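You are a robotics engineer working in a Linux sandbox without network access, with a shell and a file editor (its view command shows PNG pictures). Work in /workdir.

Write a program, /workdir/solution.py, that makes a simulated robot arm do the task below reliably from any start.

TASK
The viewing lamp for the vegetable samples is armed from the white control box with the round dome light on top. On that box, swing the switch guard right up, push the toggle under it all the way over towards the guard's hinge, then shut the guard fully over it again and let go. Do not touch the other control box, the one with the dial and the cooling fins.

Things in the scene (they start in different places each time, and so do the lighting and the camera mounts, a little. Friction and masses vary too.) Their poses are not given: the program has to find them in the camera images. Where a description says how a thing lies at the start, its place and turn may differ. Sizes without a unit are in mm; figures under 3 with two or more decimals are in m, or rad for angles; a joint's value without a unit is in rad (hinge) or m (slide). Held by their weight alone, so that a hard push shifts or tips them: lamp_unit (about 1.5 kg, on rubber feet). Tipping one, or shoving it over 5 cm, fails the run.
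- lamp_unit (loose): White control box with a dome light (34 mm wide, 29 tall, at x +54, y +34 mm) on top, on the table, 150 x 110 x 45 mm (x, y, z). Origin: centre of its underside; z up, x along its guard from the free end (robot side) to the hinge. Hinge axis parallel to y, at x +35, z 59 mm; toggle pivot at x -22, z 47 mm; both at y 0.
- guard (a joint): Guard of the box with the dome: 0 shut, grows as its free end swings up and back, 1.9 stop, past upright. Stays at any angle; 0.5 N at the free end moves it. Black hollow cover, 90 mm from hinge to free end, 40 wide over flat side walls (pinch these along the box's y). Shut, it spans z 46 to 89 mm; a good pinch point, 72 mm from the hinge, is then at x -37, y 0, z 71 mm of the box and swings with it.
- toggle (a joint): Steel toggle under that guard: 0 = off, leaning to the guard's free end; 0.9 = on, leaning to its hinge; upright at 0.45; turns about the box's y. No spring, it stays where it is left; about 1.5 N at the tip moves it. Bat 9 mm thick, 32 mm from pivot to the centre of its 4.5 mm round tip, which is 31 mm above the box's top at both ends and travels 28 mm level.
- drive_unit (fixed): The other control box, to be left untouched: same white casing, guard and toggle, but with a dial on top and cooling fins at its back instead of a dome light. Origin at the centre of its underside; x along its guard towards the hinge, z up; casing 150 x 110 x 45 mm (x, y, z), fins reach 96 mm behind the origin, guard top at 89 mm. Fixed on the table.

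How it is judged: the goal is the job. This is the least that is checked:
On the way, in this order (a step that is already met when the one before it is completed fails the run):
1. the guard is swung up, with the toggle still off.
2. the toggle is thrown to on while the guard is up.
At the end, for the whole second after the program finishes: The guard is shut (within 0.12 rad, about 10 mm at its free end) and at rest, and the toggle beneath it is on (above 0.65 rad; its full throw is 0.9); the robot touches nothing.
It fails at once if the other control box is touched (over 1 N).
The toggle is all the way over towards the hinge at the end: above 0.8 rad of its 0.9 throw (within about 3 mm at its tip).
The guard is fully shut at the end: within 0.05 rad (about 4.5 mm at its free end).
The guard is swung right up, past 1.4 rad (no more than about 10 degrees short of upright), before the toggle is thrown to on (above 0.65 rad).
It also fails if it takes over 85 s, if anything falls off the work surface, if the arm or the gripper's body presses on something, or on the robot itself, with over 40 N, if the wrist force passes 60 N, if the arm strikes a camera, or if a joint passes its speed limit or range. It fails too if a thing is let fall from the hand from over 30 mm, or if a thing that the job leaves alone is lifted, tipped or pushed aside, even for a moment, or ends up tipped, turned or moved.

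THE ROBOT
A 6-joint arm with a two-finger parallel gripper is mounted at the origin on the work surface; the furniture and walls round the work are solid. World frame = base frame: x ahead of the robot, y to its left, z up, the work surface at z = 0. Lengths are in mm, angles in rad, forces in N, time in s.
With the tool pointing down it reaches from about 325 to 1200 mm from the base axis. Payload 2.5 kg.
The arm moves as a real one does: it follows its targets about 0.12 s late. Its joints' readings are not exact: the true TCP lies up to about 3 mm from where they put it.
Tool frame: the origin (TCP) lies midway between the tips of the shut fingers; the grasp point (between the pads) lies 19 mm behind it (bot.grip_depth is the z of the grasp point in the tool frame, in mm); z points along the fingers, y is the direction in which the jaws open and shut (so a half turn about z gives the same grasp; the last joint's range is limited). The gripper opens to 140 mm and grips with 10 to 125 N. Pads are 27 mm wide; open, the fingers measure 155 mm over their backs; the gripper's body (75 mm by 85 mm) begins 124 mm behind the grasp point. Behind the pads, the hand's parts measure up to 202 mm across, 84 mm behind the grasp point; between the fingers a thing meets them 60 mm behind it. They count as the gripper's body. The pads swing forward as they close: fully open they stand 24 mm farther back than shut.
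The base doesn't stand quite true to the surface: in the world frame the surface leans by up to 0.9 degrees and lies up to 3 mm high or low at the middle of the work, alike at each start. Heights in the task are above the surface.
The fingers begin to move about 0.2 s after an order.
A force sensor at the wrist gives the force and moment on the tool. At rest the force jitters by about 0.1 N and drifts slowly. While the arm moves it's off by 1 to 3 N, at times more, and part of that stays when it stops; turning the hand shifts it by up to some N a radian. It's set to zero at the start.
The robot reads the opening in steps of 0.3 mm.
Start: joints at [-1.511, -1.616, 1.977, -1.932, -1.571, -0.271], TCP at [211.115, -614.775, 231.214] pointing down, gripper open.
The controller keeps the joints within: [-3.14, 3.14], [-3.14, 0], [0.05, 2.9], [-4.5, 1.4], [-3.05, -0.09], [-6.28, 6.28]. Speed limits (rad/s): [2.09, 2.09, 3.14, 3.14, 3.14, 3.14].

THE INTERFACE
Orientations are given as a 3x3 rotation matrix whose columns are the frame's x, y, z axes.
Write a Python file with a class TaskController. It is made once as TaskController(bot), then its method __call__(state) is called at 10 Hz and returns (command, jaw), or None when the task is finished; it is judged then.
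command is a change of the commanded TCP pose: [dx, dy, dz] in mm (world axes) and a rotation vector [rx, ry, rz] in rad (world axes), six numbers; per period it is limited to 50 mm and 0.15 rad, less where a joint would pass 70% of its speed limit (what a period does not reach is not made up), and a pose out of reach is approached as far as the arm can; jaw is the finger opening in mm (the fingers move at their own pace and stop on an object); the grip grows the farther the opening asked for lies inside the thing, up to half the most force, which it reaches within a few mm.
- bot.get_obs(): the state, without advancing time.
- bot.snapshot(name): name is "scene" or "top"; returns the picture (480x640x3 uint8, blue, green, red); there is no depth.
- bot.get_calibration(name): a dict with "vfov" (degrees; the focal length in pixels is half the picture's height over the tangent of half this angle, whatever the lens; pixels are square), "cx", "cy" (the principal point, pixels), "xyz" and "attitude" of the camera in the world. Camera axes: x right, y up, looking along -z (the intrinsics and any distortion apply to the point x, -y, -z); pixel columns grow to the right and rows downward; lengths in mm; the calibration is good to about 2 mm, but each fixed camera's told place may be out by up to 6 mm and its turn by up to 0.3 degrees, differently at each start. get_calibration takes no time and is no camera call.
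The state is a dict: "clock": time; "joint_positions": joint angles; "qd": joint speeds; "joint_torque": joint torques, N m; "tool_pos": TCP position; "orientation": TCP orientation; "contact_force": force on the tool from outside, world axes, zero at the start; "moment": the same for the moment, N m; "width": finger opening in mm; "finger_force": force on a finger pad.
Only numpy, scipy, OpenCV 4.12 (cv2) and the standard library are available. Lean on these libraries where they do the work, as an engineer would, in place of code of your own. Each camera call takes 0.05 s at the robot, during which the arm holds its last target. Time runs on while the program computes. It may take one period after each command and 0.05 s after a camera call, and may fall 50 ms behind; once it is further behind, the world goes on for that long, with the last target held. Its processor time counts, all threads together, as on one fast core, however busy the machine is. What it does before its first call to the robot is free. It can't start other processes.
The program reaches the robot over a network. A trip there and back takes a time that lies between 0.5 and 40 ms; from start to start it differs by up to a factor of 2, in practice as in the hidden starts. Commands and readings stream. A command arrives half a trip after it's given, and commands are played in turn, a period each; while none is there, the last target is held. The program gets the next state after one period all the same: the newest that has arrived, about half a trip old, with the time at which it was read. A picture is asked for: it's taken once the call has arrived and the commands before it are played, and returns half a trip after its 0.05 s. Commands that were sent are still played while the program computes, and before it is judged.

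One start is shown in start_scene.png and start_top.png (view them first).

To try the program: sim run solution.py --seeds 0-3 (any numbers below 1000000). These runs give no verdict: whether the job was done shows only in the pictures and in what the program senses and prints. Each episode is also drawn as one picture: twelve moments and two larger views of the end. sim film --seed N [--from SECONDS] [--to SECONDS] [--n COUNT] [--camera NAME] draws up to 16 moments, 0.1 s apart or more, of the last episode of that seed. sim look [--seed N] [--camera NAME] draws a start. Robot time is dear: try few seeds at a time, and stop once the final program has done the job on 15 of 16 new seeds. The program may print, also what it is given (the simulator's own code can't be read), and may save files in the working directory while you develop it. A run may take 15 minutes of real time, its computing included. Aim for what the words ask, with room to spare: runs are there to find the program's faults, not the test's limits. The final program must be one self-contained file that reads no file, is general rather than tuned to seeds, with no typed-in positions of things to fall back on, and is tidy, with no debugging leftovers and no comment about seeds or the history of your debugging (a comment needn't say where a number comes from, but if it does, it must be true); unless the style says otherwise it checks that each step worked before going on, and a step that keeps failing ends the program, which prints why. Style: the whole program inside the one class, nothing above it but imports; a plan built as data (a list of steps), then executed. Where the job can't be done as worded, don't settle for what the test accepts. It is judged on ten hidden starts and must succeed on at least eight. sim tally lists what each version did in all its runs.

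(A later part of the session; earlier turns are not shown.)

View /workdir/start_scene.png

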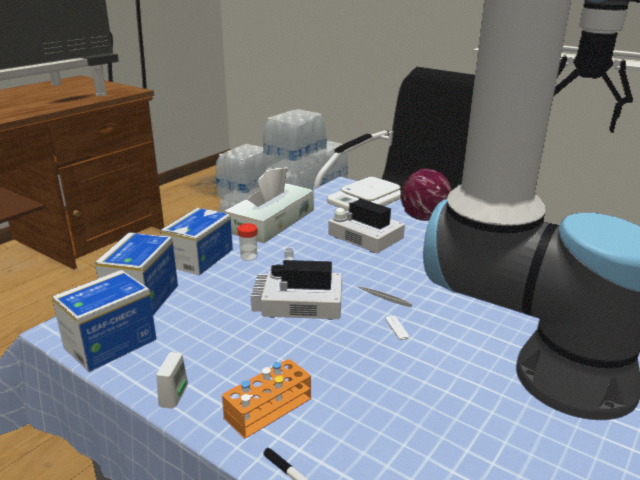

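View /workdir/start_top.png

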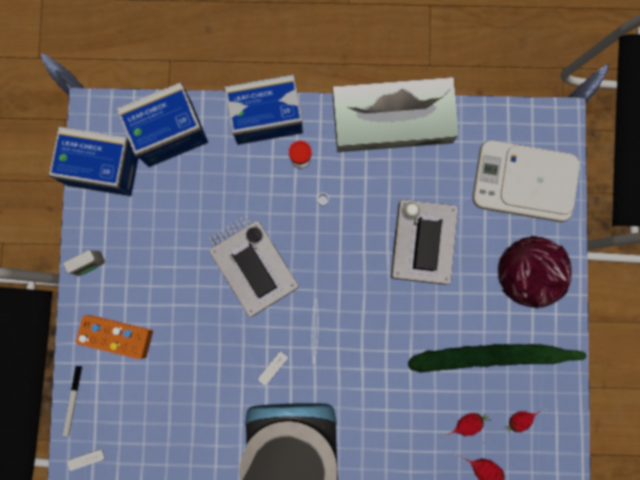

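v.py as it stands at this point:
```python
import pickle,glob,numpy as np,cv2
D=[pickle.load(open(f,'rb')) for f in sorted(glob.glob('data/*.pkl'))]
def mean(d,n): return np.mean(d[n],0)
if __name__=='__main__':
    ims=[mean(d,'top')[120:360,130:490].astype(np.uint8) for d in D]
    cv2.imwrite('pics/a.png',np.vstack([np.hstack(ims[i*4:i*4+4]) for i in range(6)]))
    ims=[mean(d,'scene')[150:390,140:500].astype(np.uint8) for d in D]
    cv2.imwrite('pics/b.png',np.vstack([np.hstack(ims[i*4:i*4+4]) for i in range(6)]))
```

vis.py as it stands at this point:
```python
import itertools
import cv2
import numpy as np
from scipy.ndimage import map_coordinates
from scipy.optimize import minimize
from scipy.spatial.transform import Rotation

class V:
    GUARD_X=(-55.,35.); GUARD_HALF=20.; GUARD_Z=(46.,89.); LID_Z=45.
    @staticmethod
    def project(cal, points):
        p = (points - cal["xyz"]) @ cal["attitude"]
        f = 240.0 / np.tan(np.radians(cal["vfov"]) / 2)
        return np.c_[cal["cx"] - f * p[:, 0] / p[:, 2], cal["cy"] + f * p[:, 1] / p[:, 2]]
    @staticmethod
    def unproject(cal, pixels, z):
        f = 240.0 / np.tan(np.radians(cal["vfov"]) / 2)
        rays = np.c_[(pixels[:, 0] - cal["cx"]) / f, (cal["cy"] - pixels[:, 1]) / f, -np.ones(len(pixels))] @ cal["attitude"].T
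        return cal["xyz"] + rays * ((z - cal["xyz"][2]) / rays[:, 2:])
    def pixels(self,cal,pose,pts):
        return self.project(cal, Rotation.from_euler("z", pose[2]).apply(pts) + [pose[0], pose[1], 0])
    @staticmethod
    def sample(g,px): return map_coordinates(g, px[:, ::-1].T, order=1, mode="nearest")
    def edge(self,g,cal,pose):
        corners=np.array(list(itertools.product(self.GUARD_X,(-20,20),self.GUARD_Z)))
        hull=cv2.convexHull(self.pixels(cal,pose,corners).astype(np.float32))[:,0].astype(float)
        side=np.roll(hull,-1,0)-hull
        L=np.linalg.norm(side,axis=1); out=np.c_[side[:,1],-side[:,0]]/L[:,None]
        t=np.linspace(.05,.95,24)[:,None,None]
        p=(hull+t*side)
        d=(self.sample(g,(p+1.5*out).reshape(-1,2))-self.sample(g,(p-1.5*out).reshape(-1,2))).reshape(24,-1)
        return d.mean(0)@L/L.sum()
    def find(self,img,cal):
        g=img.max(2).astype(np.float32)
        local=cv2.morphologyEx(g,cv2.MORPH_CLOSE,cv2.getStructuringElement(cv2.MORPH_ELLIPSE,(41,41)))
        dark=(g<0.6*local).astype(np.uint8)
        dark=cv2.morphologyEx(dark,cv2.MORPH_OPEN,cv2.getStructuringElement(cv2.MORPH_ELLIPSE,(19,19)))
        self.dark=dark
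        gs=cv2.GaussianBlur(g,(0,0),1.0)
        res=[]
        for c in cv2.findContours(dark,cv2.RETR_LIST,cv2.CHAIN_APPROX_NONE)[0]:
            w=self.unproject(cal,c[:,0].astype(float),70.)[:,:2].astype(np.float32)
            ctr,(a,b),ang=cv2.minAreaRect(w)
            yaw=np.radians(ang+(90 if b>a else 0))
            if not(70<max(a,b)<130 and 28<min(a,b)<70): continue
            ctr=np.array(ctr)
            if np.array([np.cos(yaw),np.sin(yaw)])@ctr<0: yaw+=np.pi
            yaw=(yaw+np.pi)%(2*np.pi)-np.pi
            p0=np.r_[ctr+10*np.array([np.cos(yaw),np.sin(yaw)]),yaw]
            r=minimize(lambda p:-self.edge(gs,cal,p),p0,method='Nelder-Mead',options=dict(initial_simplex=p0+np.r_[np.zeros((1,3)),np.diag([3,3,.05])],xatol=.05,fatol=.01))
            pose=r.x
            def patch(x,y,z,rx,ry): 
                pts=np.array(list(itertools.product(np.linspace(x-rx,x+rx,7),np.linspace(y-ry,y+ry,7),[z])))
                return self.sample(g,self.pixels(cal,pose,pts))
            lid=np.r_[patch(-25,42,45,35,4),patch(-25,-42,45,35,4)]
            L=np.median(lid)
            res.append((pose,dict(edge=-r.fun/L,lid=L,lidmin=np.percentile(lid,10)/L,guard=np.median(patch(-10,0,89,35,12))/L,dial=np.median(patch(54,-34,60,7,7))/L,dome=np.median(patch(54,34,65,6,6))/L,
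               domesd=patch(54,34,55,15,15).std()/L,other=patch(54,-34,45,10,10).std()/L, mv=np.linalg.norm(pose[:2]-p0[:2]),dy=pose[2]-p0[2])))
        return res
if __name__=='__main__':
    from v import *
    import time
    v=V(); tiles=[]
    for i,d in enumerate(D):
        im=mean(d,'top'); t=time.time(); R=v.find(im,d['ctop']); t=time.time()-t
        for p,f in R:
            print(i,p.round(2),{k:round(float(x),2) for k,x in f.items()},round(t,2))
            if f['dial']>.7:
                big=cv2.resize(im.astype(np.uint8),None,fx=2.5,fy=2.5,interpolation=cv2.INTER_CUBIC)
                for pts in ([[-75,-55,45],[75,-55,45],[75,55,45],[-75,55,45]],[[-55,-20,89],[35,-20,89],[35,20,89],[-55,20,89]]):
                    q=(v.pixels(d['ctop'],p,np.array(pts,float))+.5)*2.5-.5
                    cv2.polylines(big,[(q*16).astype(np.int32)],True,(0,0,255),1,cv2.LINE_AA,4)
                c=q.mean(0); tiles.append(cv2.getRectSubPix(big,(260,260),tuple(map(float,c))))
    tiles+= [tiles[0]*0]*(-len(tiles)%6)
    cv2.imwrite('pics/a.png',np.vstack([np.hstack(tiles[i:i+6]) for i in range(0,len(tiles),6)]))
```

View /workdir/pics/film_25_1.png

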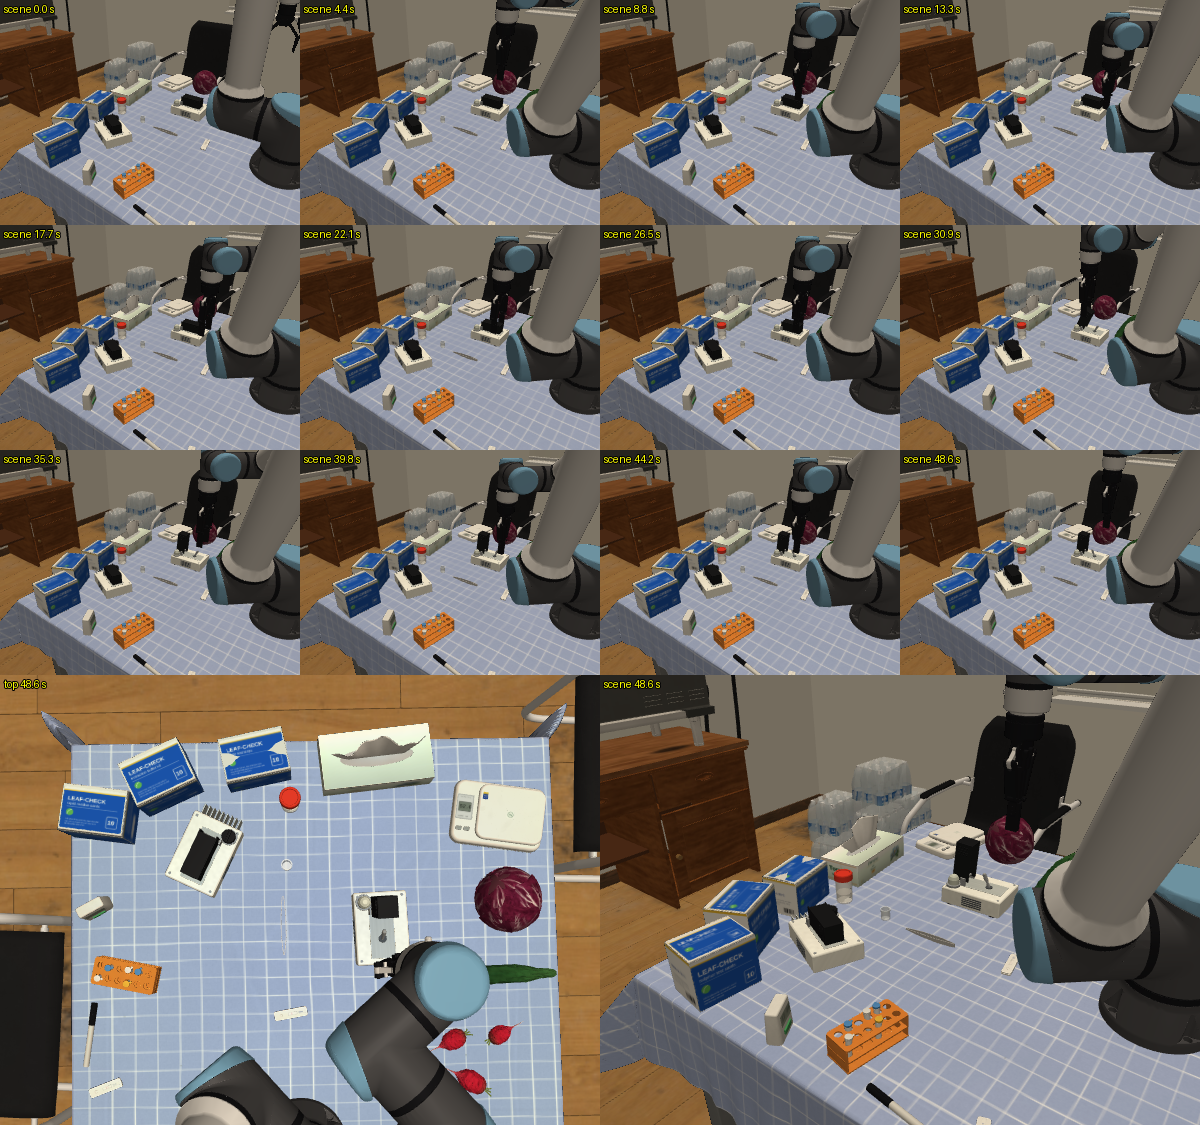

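```bash
cd /workdir; cat > solution.py <<'E'
import itertools

import cv2
import numpy as np
from scipy.ndimage import map_coordinates
from scipy.optimize import minimize
from scipy.spatial.transform import Rotation


class TaskController:
    """Arms the lamp: guard up, toggle on, guard shut.

    The top camera picks out the box with the dome and gives its heading and rough place;
    three light touches on its guard then fix the place as the arm itself measures it.
    The hand points down throughout, with its jaws along the box's y. Points are in the
    box's frame (mm) unless a name says otherwise.
    """

    PERIOD = 0.1
    TRIES = 3
    X, Y, Z = np.eye(3)

    # The control boxes.
    LID_Z = 45.0
    GUARD_END, GUARD_HALF_WIDTH, GUARD_BOTTOM, GUARD_TOP = -55.0, 20.0, 46.0, 89.0
    HINGE = np.array([35.0, 0.0, 59.0])
    PINCH = np.array([-37.0, 0.0, 71.0])
    TOGGLE_PIVOT = np.array([-22.0, 0.0, 47.0])
    TOGGLE_RADIUS, TOGGLE_LEAN = 4.5, 0.45
    DOME, DIAL = np.array([54.0, 34.0, 55.0]), np.array([54.0, -34.0, 60.0])

    # The hand.
    PAD_HALF_WIDTH = 13.5
    TIP_BELOW_PINCH = 15.0
    STRADDLE_JAW = 80.0  # clears the guard in spite of the camera's error
    LOOSE_JAW = 56.0  # clears the guard once it has been touched
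    PINCH_FORCE = 3.5  # light, so that the guard pivots between the pads
    PINCH_STIFFNESS = 11.0  # N on a pad per mm of opening
    SIDE_GIVE = 0.03  # mm per period and N of side load on the guard
    FORCE_LIMIT = 20.0

    # The motions.
    TRAVEL_Z = 220.0
    SWING_TO, UP_ENOUGH = 1.85, 1.52
    PRESS_X = -35.0
    PUSH_Z = 69.0

    class StepFailed(Exception):
        """A step did not have its effect; the message says why."""

    def __init__(self, bot):
        self.bot = bot
        self.camera = bot.get_calibration("top")
        self.state = bot.get_obs()
        self.target = self.state["tool_pos"].copy()
        self.attitude = Rotation.from_matrix(self.state["orientation"])
        self.jaw = self.state["width"]
        self.seen_pose = None  # the box's (x, y, heading) according to the camera
        self.origin = self.axes = None  # the box's frame according to the arm
        self.guard_angle = 0.0
        plan = [
            ("find the box with the dome", self.find_lamp_box),
            ("go over the box", self.go_over_box),
            ("touch the guard's top", self.touch_top),
            ("touch the guard's free end", self.touch_end),
            ("touch the guard's side", self.touch_side),
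            ("swing the guard up", self.open_guard),
            ("throw the toggle", self.throw_toggle),
            ("swing the guard down", self.lower_guard),
            ("press the guard shut", self.press_guard),
            ("withdraw", self.withdraw),
        ]
        self.commands = self.execute(plan)

    def __call__(self, state):
        self.state = state
        return next(self.commands, None)

    def execute(self, plan):
        """Yields the commands of each step in turn; a step that keeps failing ends the run."""
        for name, step in plan:
            for attempt in range(1, self.TRIES + 1):
                try:
                    yield from step()
                    break
                except self.StepFailed as why:
                    print(f"Could not {name} (try {attempt} of {self.TRIES}): {why}")
            else:
                print(f"Stopped: could not {name}.")
                return
        print("Done: the toggle is on and the guard is shut.")

    # ---- Steps ----

    def find_lamp_box(self):
        yield from self.wait(1)
        picture = self.look()
        lamps = [pose for pose in self.find_boxes(picture) if self.has_dome(picture, pose)]
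        if len(lamps) != 1:
            raise self.StepFailed(f"{len(lamps)} such boxes are in view")
        self.seen_pose = lamps[0]
        self.origin = np.array([*self.seen_pose[:2], 0.0])
        self.axes = Rotation.from_euler("z", self.seen_pose[2]).as_matrix()

    def go_over_box(self):
        self.jaw = 0.0
        yield from self.travel(self.to_world([self.PRESS_X, 0, self.TRAVEL_Z]))
        yield from self.wait(4)
        miss = np.linalg.norm(self.state["tool_pos"] - self.target)
        if miss > 1.5:
            self.target = self.state["tool_pos"].copy()
            self.attitude = Rotation.from_matrix(self.state["orientation"])
            raise self.StepFailed(f"the hand stopped {miss:.0f} mm short")

    def touch_top(self):
        yield from self.move([self.PRESS_X, 0, self.GUARD_TOP + 11], speed=110)
        contact = yield from self.probe(-self.Z, reach=22, speed=4)
        self.shift_frame(self.Z * (contact[2] - self.GUARD_TOP))

    def touch_end(self):
        expected = self.GUARD_END - self.PAD_HALF_WIDTH
        yield from self.move([expected - 19, 0, self.here()[2]])
        yield from self.move([expected - 19, 0, self.pinch_tip(0)[2]])
        contact = yield from self.probe(self.X, reach=38, speed=5.5)
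        self.shift_frame(self.X * (contact[0] - expected))

    def touch_side(self):
        yield from self.set_jaw(self.STRADDLE_JAW)
        yield from self.move(self.pinch_tip(0))
        gap = self.state["width"] / 2 - self.GUARD_HALF_WIDTH
        contact = yield from self.probe(self.Y, reach=2 * gap, speed=6)
        self.shift_frame(self.Y * (contact[1] - gap))
        yield from self.move(self.pinch_tip(0))

    def open_guard(self):
        yield from self.swing_guard(self.SWING_TO)
        yield from self.measure_guard()
        if self.guard_angle < self.UP_ENOUGH:
            raise self.StepFailed(f"it stands at only {self.guard_angle:.2f} rad")

    def throw_toggle(self):
        # The shut fingers' lower edge meets the bat, leaning at its stop, with the TCP at this x.
        rise = self.PUSH_Z - self.TOGGLE_PIVOT[2]
        stop = (self.TOGGLE_PIVOT[0] + rise * np.tan(self.TOGGLE_LEAN)
                - self.TOGGLE_RADIUS / np.cos(self.TOGGLE_LEAN) - self.PAD_HALF_WIDTH)
        start = [stop - 32, 0, self.PUSH_Z]
        self.jaw = 0.0
        yield from self.approach(start)
        yield from self.move([stop - 4, 0, self.PUSH_Z], speed=14)
        try:
            contact = yield from self.probe(self.X, reach=9, speed=3, pad_force=2.3)
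        finally:
            yield from self.move([stop - 10, 0, self.PUSH_Z])
        if contact[0] < stop - 1.5:
            raise self.StepFailed(f"it stuck {stop - contact[0]:.1f} mm before its stop")

    def lower_guard(self):
        try:
            yield from self.swing_guard(0.0)
        except self.StepFailed:
            yield from self.measure_guard()
            raise

    def press_guard(self):
        yield from self.move([self.PRESS_X, 0, self.GUARD_TOP + 35])
        yield from self.set_jaw(0.0)
        yield from self.move([self.PRESS_X, 0, self.GUARD_TOP + 3], speed=30)
        contact = yield from self.probe(-self.Z, reach=7, speed=3, pad_force=1.5)
        gap = contact[2] - self.GUARD_TOP
        if abs(gap) > 1.2:
            raise self.StepFailed(f"its top is {gap:.1f} mm from its height when shut")

    def withdraw(self):
        yield from self.move([self.PRESS_X, 0, self.TRAVEL_Z], speed=110)
        yield from self.wait(4)
        if self.state["finger_force"] > 0.5:
            raise self.StepFailed("the fingers still touch something")

    # ---- Handling the guard ----

    def swung(self, points, angle):
        """Where points of the shut guard are when it stands at the angle."""
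        return self.HINGE + Rotation.from_euler("y", angle).apply(points - self.HINGE)

    def pinch_tip(self, angle):
        return self.swung(self.PINCH, angle) - self.TIP_BELOW_PINCH * self.Z

    def swing_guard(self, goal):
        """Pinches the guard, leads it round its hinge to the goal angle and lets go."""
        start = self.guard_angle
        if np.linalg.norm(self.here() - self.pinch_tip(start)) > 1.0:
            yield from self.rise()
            self.jaw = self.LOOSE_JAW
            yield from self.approach(self.pinch_tip(start))
        yield from self.wait(3)
        unloaded = self.force()[1]
        try:
            yield from self.pinch()
            side = 0.0
            for share in self.ramp(10 + int(16 * abs(goal - start))):
                side = np.clip(side + self.SIDE_GIVE * (self.force()[1] - unloaded), -3, 3)
                self.check_force()
                tip = self.pinch_tip(start + share * (goal - start)) + side * self.Y
                yield self.command(self.to_world(tip))
            yield from self.wait(3)
            if self.state["finger_force"] < 0.3:
                raise self.StepFailed("the guard slipped from the fingers")
            self.guard_angle = goal
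        finally:
            yield from self.set_jaw(self.LOOSE_JAW)

    def pinch(self):
        yield from self.set_jaw(2 * self.GUARD_HALF_WIDTH + 0.2)
        for _ in range(8):
            lack = self.PINCH_FORCE - self.state["finger_force"]
            if abs(lack) < 1.5:
                return
            self.jaw -= lack / self.PINCH_STIFFNESS
            yield from self.wait(4)
        raise self.StepFailed("no light hold on the guard")

    def measure_guard(self):
        """Moves the arm out of the camera's view of the box and reads the guard's angle."""
        yield from self.rise()
        yield from self.travel(Rotation.from_euler("z", -0.6).apply(self.target))
        yield from self.wait(1)
        picture = self.look()
        angles = np.arange(0, 1.95, 0.02)
        contrast = [self.outline_contrast(picture, self.seen_pose, angle) for angle in angles]
        if max(contrast) < 0.2 * np.median(self.lid_samples(picture, self.seen_pose)):
            raise self.StepFailed("the guard is not to be seen")
        self.guard_angle = angles[np.argmax(contrast)]

    # ---- Motion ----

    def to_world(self, point):
        return self.origin + self.axes @ point

    def to_box(self, world_point):
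        return self.axes.T @ (world_point - self.origin)

    def shift_frame(self, offset):
        self.origin = self.to_world(offset)

    def here(self):
        return self.to_box(self.target)

    def force(self):
        return self.axes.T @ self.state["contact_force"]

    def check_force(self):
        load = np.linalg.norm(self.force())
        if load > self.FORCE_LIMIT:
            raise self.StepFailed(f"the hand met {load:.0f} N")

    def command(self, world_point, turn=(0.0, 0.0, 0.0)):
        step, self.target = world_point - self.target, world_point
        self.attitude = Rotation.from_rotvec(turn) * self.attitude
        return np.r_[step, turn], self.jaw

    @staticmethod
    def ramp(periods):
        """The share of a way that is covered after each period, starting and ending softly."""
        return (1 - np.cos(np.linspace(0, np.pi, periods + 1)[1:])) / 2

    def wait(self, periods):
        for _ in range(periods):
            yield self.command(self.target)

    def set_jaw(self, opening):
        self.jaw = opening
        yield from self.wait(5 + int(abs(opening - self.state["width"]) / 25))

    def move(self, point, speed=80.0):
        """A straight move; if the hand runs into something, it goes back the way it came."""
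        start, goal = self.target, self.to_world(point)
        distance = np.linalg.norm(goal - start)
        if distance < 0.1:
            return
        path = start + np.outer(self.ramp(3 + int(distance / speed / self.PERIOD)), goal - start)
        for done, waypoint in enumerate(path):
            yield self.command(waypoint)
            try:
                self.check_force()
            except self.StepFailed:
                for earlier in [*path[:done][::-1], start]:
                    yield self.command(earlier)
                raise
        yield from self.wait(1)

    def rise(self):
        yield from self.move([*self.here()[:2], self.TRAVEL_Z], speed=140)

    def travel(self, world_goal):
        """Goes round the robot's base to the goal, turning the jaws to the box's y."""
        start, goal = (np.array([np.hypot(x, y), np.arctan2(y, x), z])
                       for x, y, z in (self.target, world_goal))
        facing = Rotation.from_matrix(self.axes @ np.diag([1.0, -1.0, -1.0]))
        turn = (facing * self.attitude.inv()).as_rotvec()
        length = np.linalg.norm((goal - start) * [1, max(start[0], goal[0]), 1])
        shares = self.ramp(4 + int(max(length / 28, np.linalg.norm(turn) / 0.07)))
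        for share, gain in zip(shares, np.diff(shares, prepend=0)):
            radius, bearing, z = start + share * (goal - start)
            waypoint = np.array([radius * np.cos(bearing), radius * np.sin(bearing), z])
            yield self.command(waypoint, gain * turn)
        yield from self.wait(1)

    def approach(self, point):
        """Comes straight down on the point from travel height."""
        yield from self.rise()
        yield from self.travel(self.to_world([*point[:2], self.TRAVEL_Z]))
        yield from self.move(point, speed=110)

    def probe(self, direction, reach, speed, pad_force=0.3):
        """Creeps until the fingers meet something, backs off and returns where that was."""
        yield from self.wait(2)
        start, rest = self.here(), self.force()
        for way in np.arange(0, reach, speed * self.PERIOD)[1:]:
            yield self.command(self.to_world(start + way * direction))
            if self.state["finger_force"] > pad_force or (rest - self.force()) @ direction > 6:
                contact = self.to_box(self.state["tool_pos"])
                yield self.command(self.to_world(contact - direction))
                yield from self.move(contact - 6 * direction)
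                return contact
        yield from self.move(start)
        raise self.StepFailed(f"nothing was met within {reach:.0f} mm")

    # ---- Vision ----

    def look(self):
        """The top camera's brightness picture, with its noise smoothed."""
        frames = [self.bot.snapshot("top").max(axis=2) for _ in range(2)]
        return cv2.GaussianBlur(np.mean(frames, axis=0, dtype=np.float32), (0, 0), 1.0)

    def focal_length(self):
        return 240 / np.tan(np.radians(self.camera["vfov"]) / 2)

    def project(self, pose, points):
        """The pixels of points of a box that stands at pose (x, y, heading)."""
        world = Rotation.from_euler("z", pose[2]).apply(points) + [pose[0], pose[1], 0]
        x, y, z = ((world - self.camera["xyz"]) @ self.camera["attitude"]).T
        scale = self.focal_length() / -z
        return np.c_[self.camera["cx"] + scale * x, self.camera["cy"] - scale * y]

    def unproject(self, pixels, height):
        """The world (x, y) at which the pixels' rays pass the height."""
        camera = self.camera
        rays = np.c_[pixels[:, 0] - camera["cx"], camera["cy"] - pixels[:, 1],
                     np.full(len(pixels), -self.focal_length())] @ camera["attitude"].T
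        return (camera["xyz"] + rays * (height - camera["xyz"][2]) / rays[:, 2:])[:, :2]

    @staticmethod
    def sample(picture, pixels):
        return map_coordinates(picture, [pixels[..., 1], pixels[..., 0]], order=1, mode="nearest")

    def patch(self, picture, pose, centre, half_x, half_y):
        """The brightness over a level rectangle on the box."""
        grid = itertools.product(np.linspace(-half_x, half_x, 7), np.linspace(-half_y, half_y, 7), [0])
        return self.sample(picture, self.project(pose, np.array(list(grid)) + centre))

    def lid_samples(self, picture, pose):
        return np.concatenate([self.patch(picture, pose, [-25, y, self.LID_Z], 35, 4) for y in (-42, 42)])

    def outline_contrast(self, picture, pose, angle=0.0):
        """How much darker it is just inside the guard's predicted outline than just outside."""
        corners = np.array(list(itertools.product(
            (self.GUARD_END, self.HINGE[0]), (-self.GUARD_HALF_WIDTH, self.GUARD_HALF_WIDTH),
            (self.GUARD_BOTTOM, self.GUARD_TOP))))
        pixels = self.project(pose, self.swung(corners, angle))
        hull = pixels[cv2.convexHull(pixels.astype(np.float32), returnPoints=False)[:, 0]]
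        sides = np.roll(hull, -1, axis=0) - hull
        lengths = np.linalg.norm(sides, axis=1)
        outward = 1.5 * sides[:, ::-1] * [1, -1] / lengths[:, None]
        outline = hull + np.linspace(0.05, 0.95, 24)[:, None, None] * sides
        steps = self.sample(picture, outline + outward) - self.sample(picture, outline - outward)
        return np.average(steps.mean(axis=0), weights=lengths)

    def find_boxes(self, picture):
        """The poses of all dark, guard-sized blocks that lie on an evenly pale lid."""
        wide, narrow = (cv2.getStructuringElement(cv2.MORPH_ELLIPSE, (n, n)) for n in (41, 17))
        dark = picture < 0.65 * cv2.morphologyEx(picture, cv2.MORPH_CLOSE, wide)
        blocks = cv2.morphologyEx(dark.astype(np.uint8), cv2.MORPH_OPEN, narrow)
        poses = []
        for contour in cv2.findContours(blocks, cv2.RETR_LIST, cv2.CHAIN_APPROX_NONE)[0]:
            outline = self.unproject(contour[:, 0], (self.GUARD_BOTTOM + self.GUARD_TOP) / 2)
            centre, size, degrees = cv2.minAreaRect(outline.astype(np.float32))
            if not (70 < max(size) < 130 and 28 < min(size) < 70):
                continue
            heading = np.radians(degrees + 90 * (size[1] > size[0]))
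            along = np.array([np.cos(heading), np.sin(heading)])
            along *= np.sign(along @ centre)  # the free end is on the robot's side
            origin = centre - along * (self.GUARD_END + self.HINGE[0]) / 2
            guess = np.array([*origin, np.arctan2(along[1], along[0])])
            simplex = np.vstack([guess, guess + np.diag([3, 3, 0.05])])
            pose = minimize(lambda p: -self.outline_contrast(picture, p), guess, method="Nelder-Mead",
                            options={"initial_simplex": simplex, "xatol": 0.02, "fatol": 0.01}).x
            lid = self.lid_samples(picture, pose)
            if np.percentile(lid, 10) > 0.85 * np.median(lid):
                poses.append(pose)
        return poses

    def has_dome(self, picture, pose):
        """True if the lid is bare at the black dial's place and shaded round the dome's."""
        lid = np.median(self.lid_samples(picture, pose))
        no_dial = np.median(self.patch(picture, pose, self.DIAL, 7, 7)) > 0.75 * lid
        return no_dial and self.patch(picture, pose, self.DOME, 15, 15).std() > 0.04 * lid
E
cat > wrap.txt <<'E'

import pickle, time
_T=TaskController
class TaskController(_T):
    def execute(self,plan):
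        def w(n,f):
            def g():
                self.tag=f.__name__[:9]; self.times.append('%s %.1f'%(self.tag,self.state['clock']))
                yield from f()
            return n,g
        self.times=[]; self.notes=[]; self.pics=[]
        yield from _T.execute(self,[w(*s) for s in plan]+[w('final',self.final)])
    def final(self):
        yield from self.measure_guard()
        ps=self.find_boxes(self.look()); p=min(ps,key=lambda p:np.linalg.norm(p-self.seen_pose))
        self.notes.append('moved %s'%(p-self.seen_pose).round(3))
    def measure_guard(self):
        yield from _T.measure_guard(self)
        self.notes.append('angle %.2f'%self.guard_angle)
    def look(self):
        p=_T.look(self); self.pics.append(p); return p
    def probe(self,*a,**k):
        c=yield from _T.probe(self,*a,**k)
        self.notes.append('%s %.1f'%(self.tag,c@abs(a[0]))); return c
    def lower_guard(self):
        yield from _T.lower_guard(self)
    def __call__(self,st):
        if not hasattr(self,'log'): self.log=[]; self.fn='/workdir/logs/%d.pkl'%time.time_ns()
        r=_T.__call__(self,st)
        if self.axes is not None:
            self.log.append((self.tag,st['clock'],*self.here(),*self.to_box(st['tool_pos']),*self.force(),*(self.axes.T@st['moment']),self.jaw,st['width'],st['finger_force']))
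        if r is None:
            pickle.dump(self.log,open(self.fn,'wb')); pickle.dump((self.pics,self.camera,self.seen_pose),open(self.fn.replace('logs','looks'),'wb'))
            print(self.fn,self.seen_pose.round(2)); print(', '.join(self.times)); print(', '.join(self.notes))
            pk={}
            for l in self.log: pk[l[0]]=max(pk.get(l[0],0),np.linalg.norm(l[8:11]))
            print('peak',{k:round(float(v),1) for k,v in pk.items()})
        return r
E
cat > tv.py <<'E'
from v import *
from solution import TaskController as T
for i,d in enumerate(D):
    class B:
        k=0
        def get_calibration(s,n): return d['ctop']
        def get_obs(s): return d['obs']
        def snapshot(s,n): s.k+=1; return d['top'][s.k%4]
    t=T(B()); p=t.look(); o=[]
    for q in t.find_boxes(p):
        L=np.median(t.lid_samples(p,q))
        o.append((bool(t.has_dome(p,q)),q.round(3).tolist(),round(float(np.median(t.patch(p,q,t.DIAL,7,7))/L),2),round(float(t.patch(p,q,t.DOME,15,15).std()/L),2)))
    print(i,sorted(o))
E
python3 tv.py; mkdir -p looks; cat solution.py wrap.txt > dev.py; sim run dev.py --seeds 1-2
```

```text
0 [(False, [604.293, 196.379, -0.453], 0.09, 0.11), (True, [445.277, -165.533, 0.041], 0.99, 0.12)]
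1 [(False, [532.961, -224.534, 0.222], 0.1, 0.07), (True, [514.158, 67.548, -0.427], 1.01, 0.09)]
2 [(False, [570.276, -175.089, -0.422], 0.11, 0.09), (True, [548.504, 136.854, -0.398], 0.99, 0.16)]
3 [(False, [520.13, 209.389, -0.544], 0.21, 0.1), (True, [442.016, -113.415, -0.166], 0.99, 0.09)]
4 [(False, [595.404, -174.113, 0.078], 0.16, 0.08), (True, [496.228, 173.309, -0.022], 0.97, 0.17)]
5 [(False, [556.169, 271.402, -0.487], 0.22, 0.09), (True, [458.687, -108.5, -0.272], 1.03, 0.13)]
6 [(False, [489.456, -177.695, -0.109], 0.31, 0.06), (True, [435.996, 144.067, -0.071], 1.01, 0.13)]
7 [(False, [573.65, 204.272, 0.087], 0.22, 0.11), (True, [475.498, -134.162, -0.447], 1.01, 0.16)]
8 [(False, [599.679, -198.886, -0.04], 0.18, 0.08), (False, [738.373, 223.602, -1.155], 1.02, 0.02), (True, [525.318, 202.148, 0.319], 0.99, 0.15)]
9 [(False, [558.718, 148.72, 0.598], 0.22, 0.1), (True, [610.118, -140.664, 0.479], 1.03, 0.16), (True, [738.3, 243.108, -1.134], 1.06, 0.11)]
10 [(False, [481.131, -255.71, 0.292], 0.17, 0.07), (True, [528.778, 98.747, -0.342], 1.04, 0.1)]
11 [(False, [398.863, -172.16, -0.43], 0.09, 0.09), (True, [428.647, 137.053, -0.531], 1.04, 0.15), (True, [721.621, 244.366, -1.142], 1.06, 0.11)]
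12 [(False, [557.074, 265.936, -0.318], 0.29, 0.08), (True, [533.009, -82.076, -0.076], 1.01, 0.11)]
13 [(False, [450.467, 139.678, -0.294], 0.21, 0.06), (True, [481.499, -272.871, -0.229], 1.01, 0.13)]
14 [(False, [454.283, 55.629, 0.303], 0.16, 0.08), (True, [473.598, -278.047, 0.433], 1.0, 0.13)]
15 [(False, [463.913, -130.882, -0.176], 0.39, 0.08), (True, [491.973, 277.864, -0.459], 1.04, 0.15), (True, [734.607, 239.346, -1.135], 1.04, 0.12)]
16 [(False, [489.019, 227.667, 0.37], 0.15, 0.12), (False, [733.872, 221.427, -1.155], 1.02, 0.02), (True, [514.932, -157.34, -0.082], 1.0, 0.13)]
17 [(False, [469.932, -95.597, 0.15], 0.26, 0.06), (True, [509.587, 235.514, -0.072], 1.01, 0.14)]
18 [(False, [435.784, 170.43, 0.041], 0.13, 0.09), (True, [477.683, -192.374, -0.399], 1.02, 0.1)]
19 [(False, [514.767, 203.242, 0.292], 0.28, 0.09), (True, [599.793, -154.66, -0.133], 1.0, 0.14)]
20 [(False, [562.58, 156.584, 0.262], 0.1, 0.11), (True, [507.642, -225.857, -0.15], 0.99, 0.17)]
21 [(False, [567.8, -61.114, -0.15], 0.28, 0.09), (True, [518.855, 251.851, -0.173], 1.0, 0.15)]
22 [(False, [466.632, 224.483, 0.485], 0.22, 0.1), (True, [526.164, -48.114, 0.327], 0.99, 0.13)]
23 [(False, [475.053, -234.51, -0.468], 0.11, 0.07), (True, [550.658, 87.651, -0.567], 0.99, 0.15)]
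seed 1: ran (55.23 s, 0.13 s of it while the program computed)
  peaks (forces smoothed over 0.04 s; joint_speed as a share of its limit): {'wrist_N': 9.58, 'joint_speed': 0.34}
  printed:
    Done: the toggle is on and the guard is shut.
    /workdir/logs/1799219861875287343.pkl [ 4.4527e+02 -1.6551e+02  4.0000e-02]
    find_lamp 0.0, go_over_b 0.1, touch_top 3.3, touch_end 7.6, touch_sid 14.4, open_guar 19.3, throw_tog 27.7, lower_gua 36.5, press_gua 45.0, withdraw 50.2, final 52.1
    touch_top 91.8, touch_end -64.7, touch_sid 11.7, angle 1.56, throw_tog -28.6, press_gua 88.9, angle 0.00, moved [ 0.001  0.008 -0.001]
    peak {'go_over_b': 3.8, 'touch_top': 5.8, 'touch_end': 6.7, 'touch_sid': 4.5, 'open_guar': 4.8, 'throw_tog': 6.4, 'lower_gua': 5.8, 'press_gua': 8.2, 'withdraw': 1.9, 'final': 2.6}
seed 2: ran (58.66 s, 0.06 s of it while the program computed)
  peaks (forces smoothed over 0.04 s; joint_speed as a share of its limit): {'wrist_N': 9.31, 'joint_speed': 0.3}
  printed:
    Done: the toggle is on and the guard is shut.
    /workdir/logs/1799219862646595055.pkl [ 5.4851e+02  1.3686e+02 -4.0000e-01]
    find_lamp 0.0, go_over_b 0.1, touch_top 4.6, touch_end 9.9, touch_sid 15.4, open_guar 21.3, throw_tog 30.3, lower_gua 39.8, press_gua 48.4, withdraw 53.5, final 55.4
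    touch_top 87.8, touch_end -71.9, touch_sid 17.7, angle 1.58, throw_tog -28.8, press_gua 89.1, angle 0.00, moved [-0.006 -0.002 -0.   ]
    peak {'go_over_b': 2.6, 'touch_top': 7.5, 'touch_end': 8.4, 'touch_sid': 4.9, 'open_guar': 6.0, 'throw_tog': 5.9, 'lower_gua': 6.7, 'press_gua': 4.3, 'withdraw': 1.7, 'final': 2.6}
seed 1 drawn, picture: /workdir/pics/film_27_1.png
seed 2 drawn, picture: /workdir/pics/film_27_2.png
2 run
```

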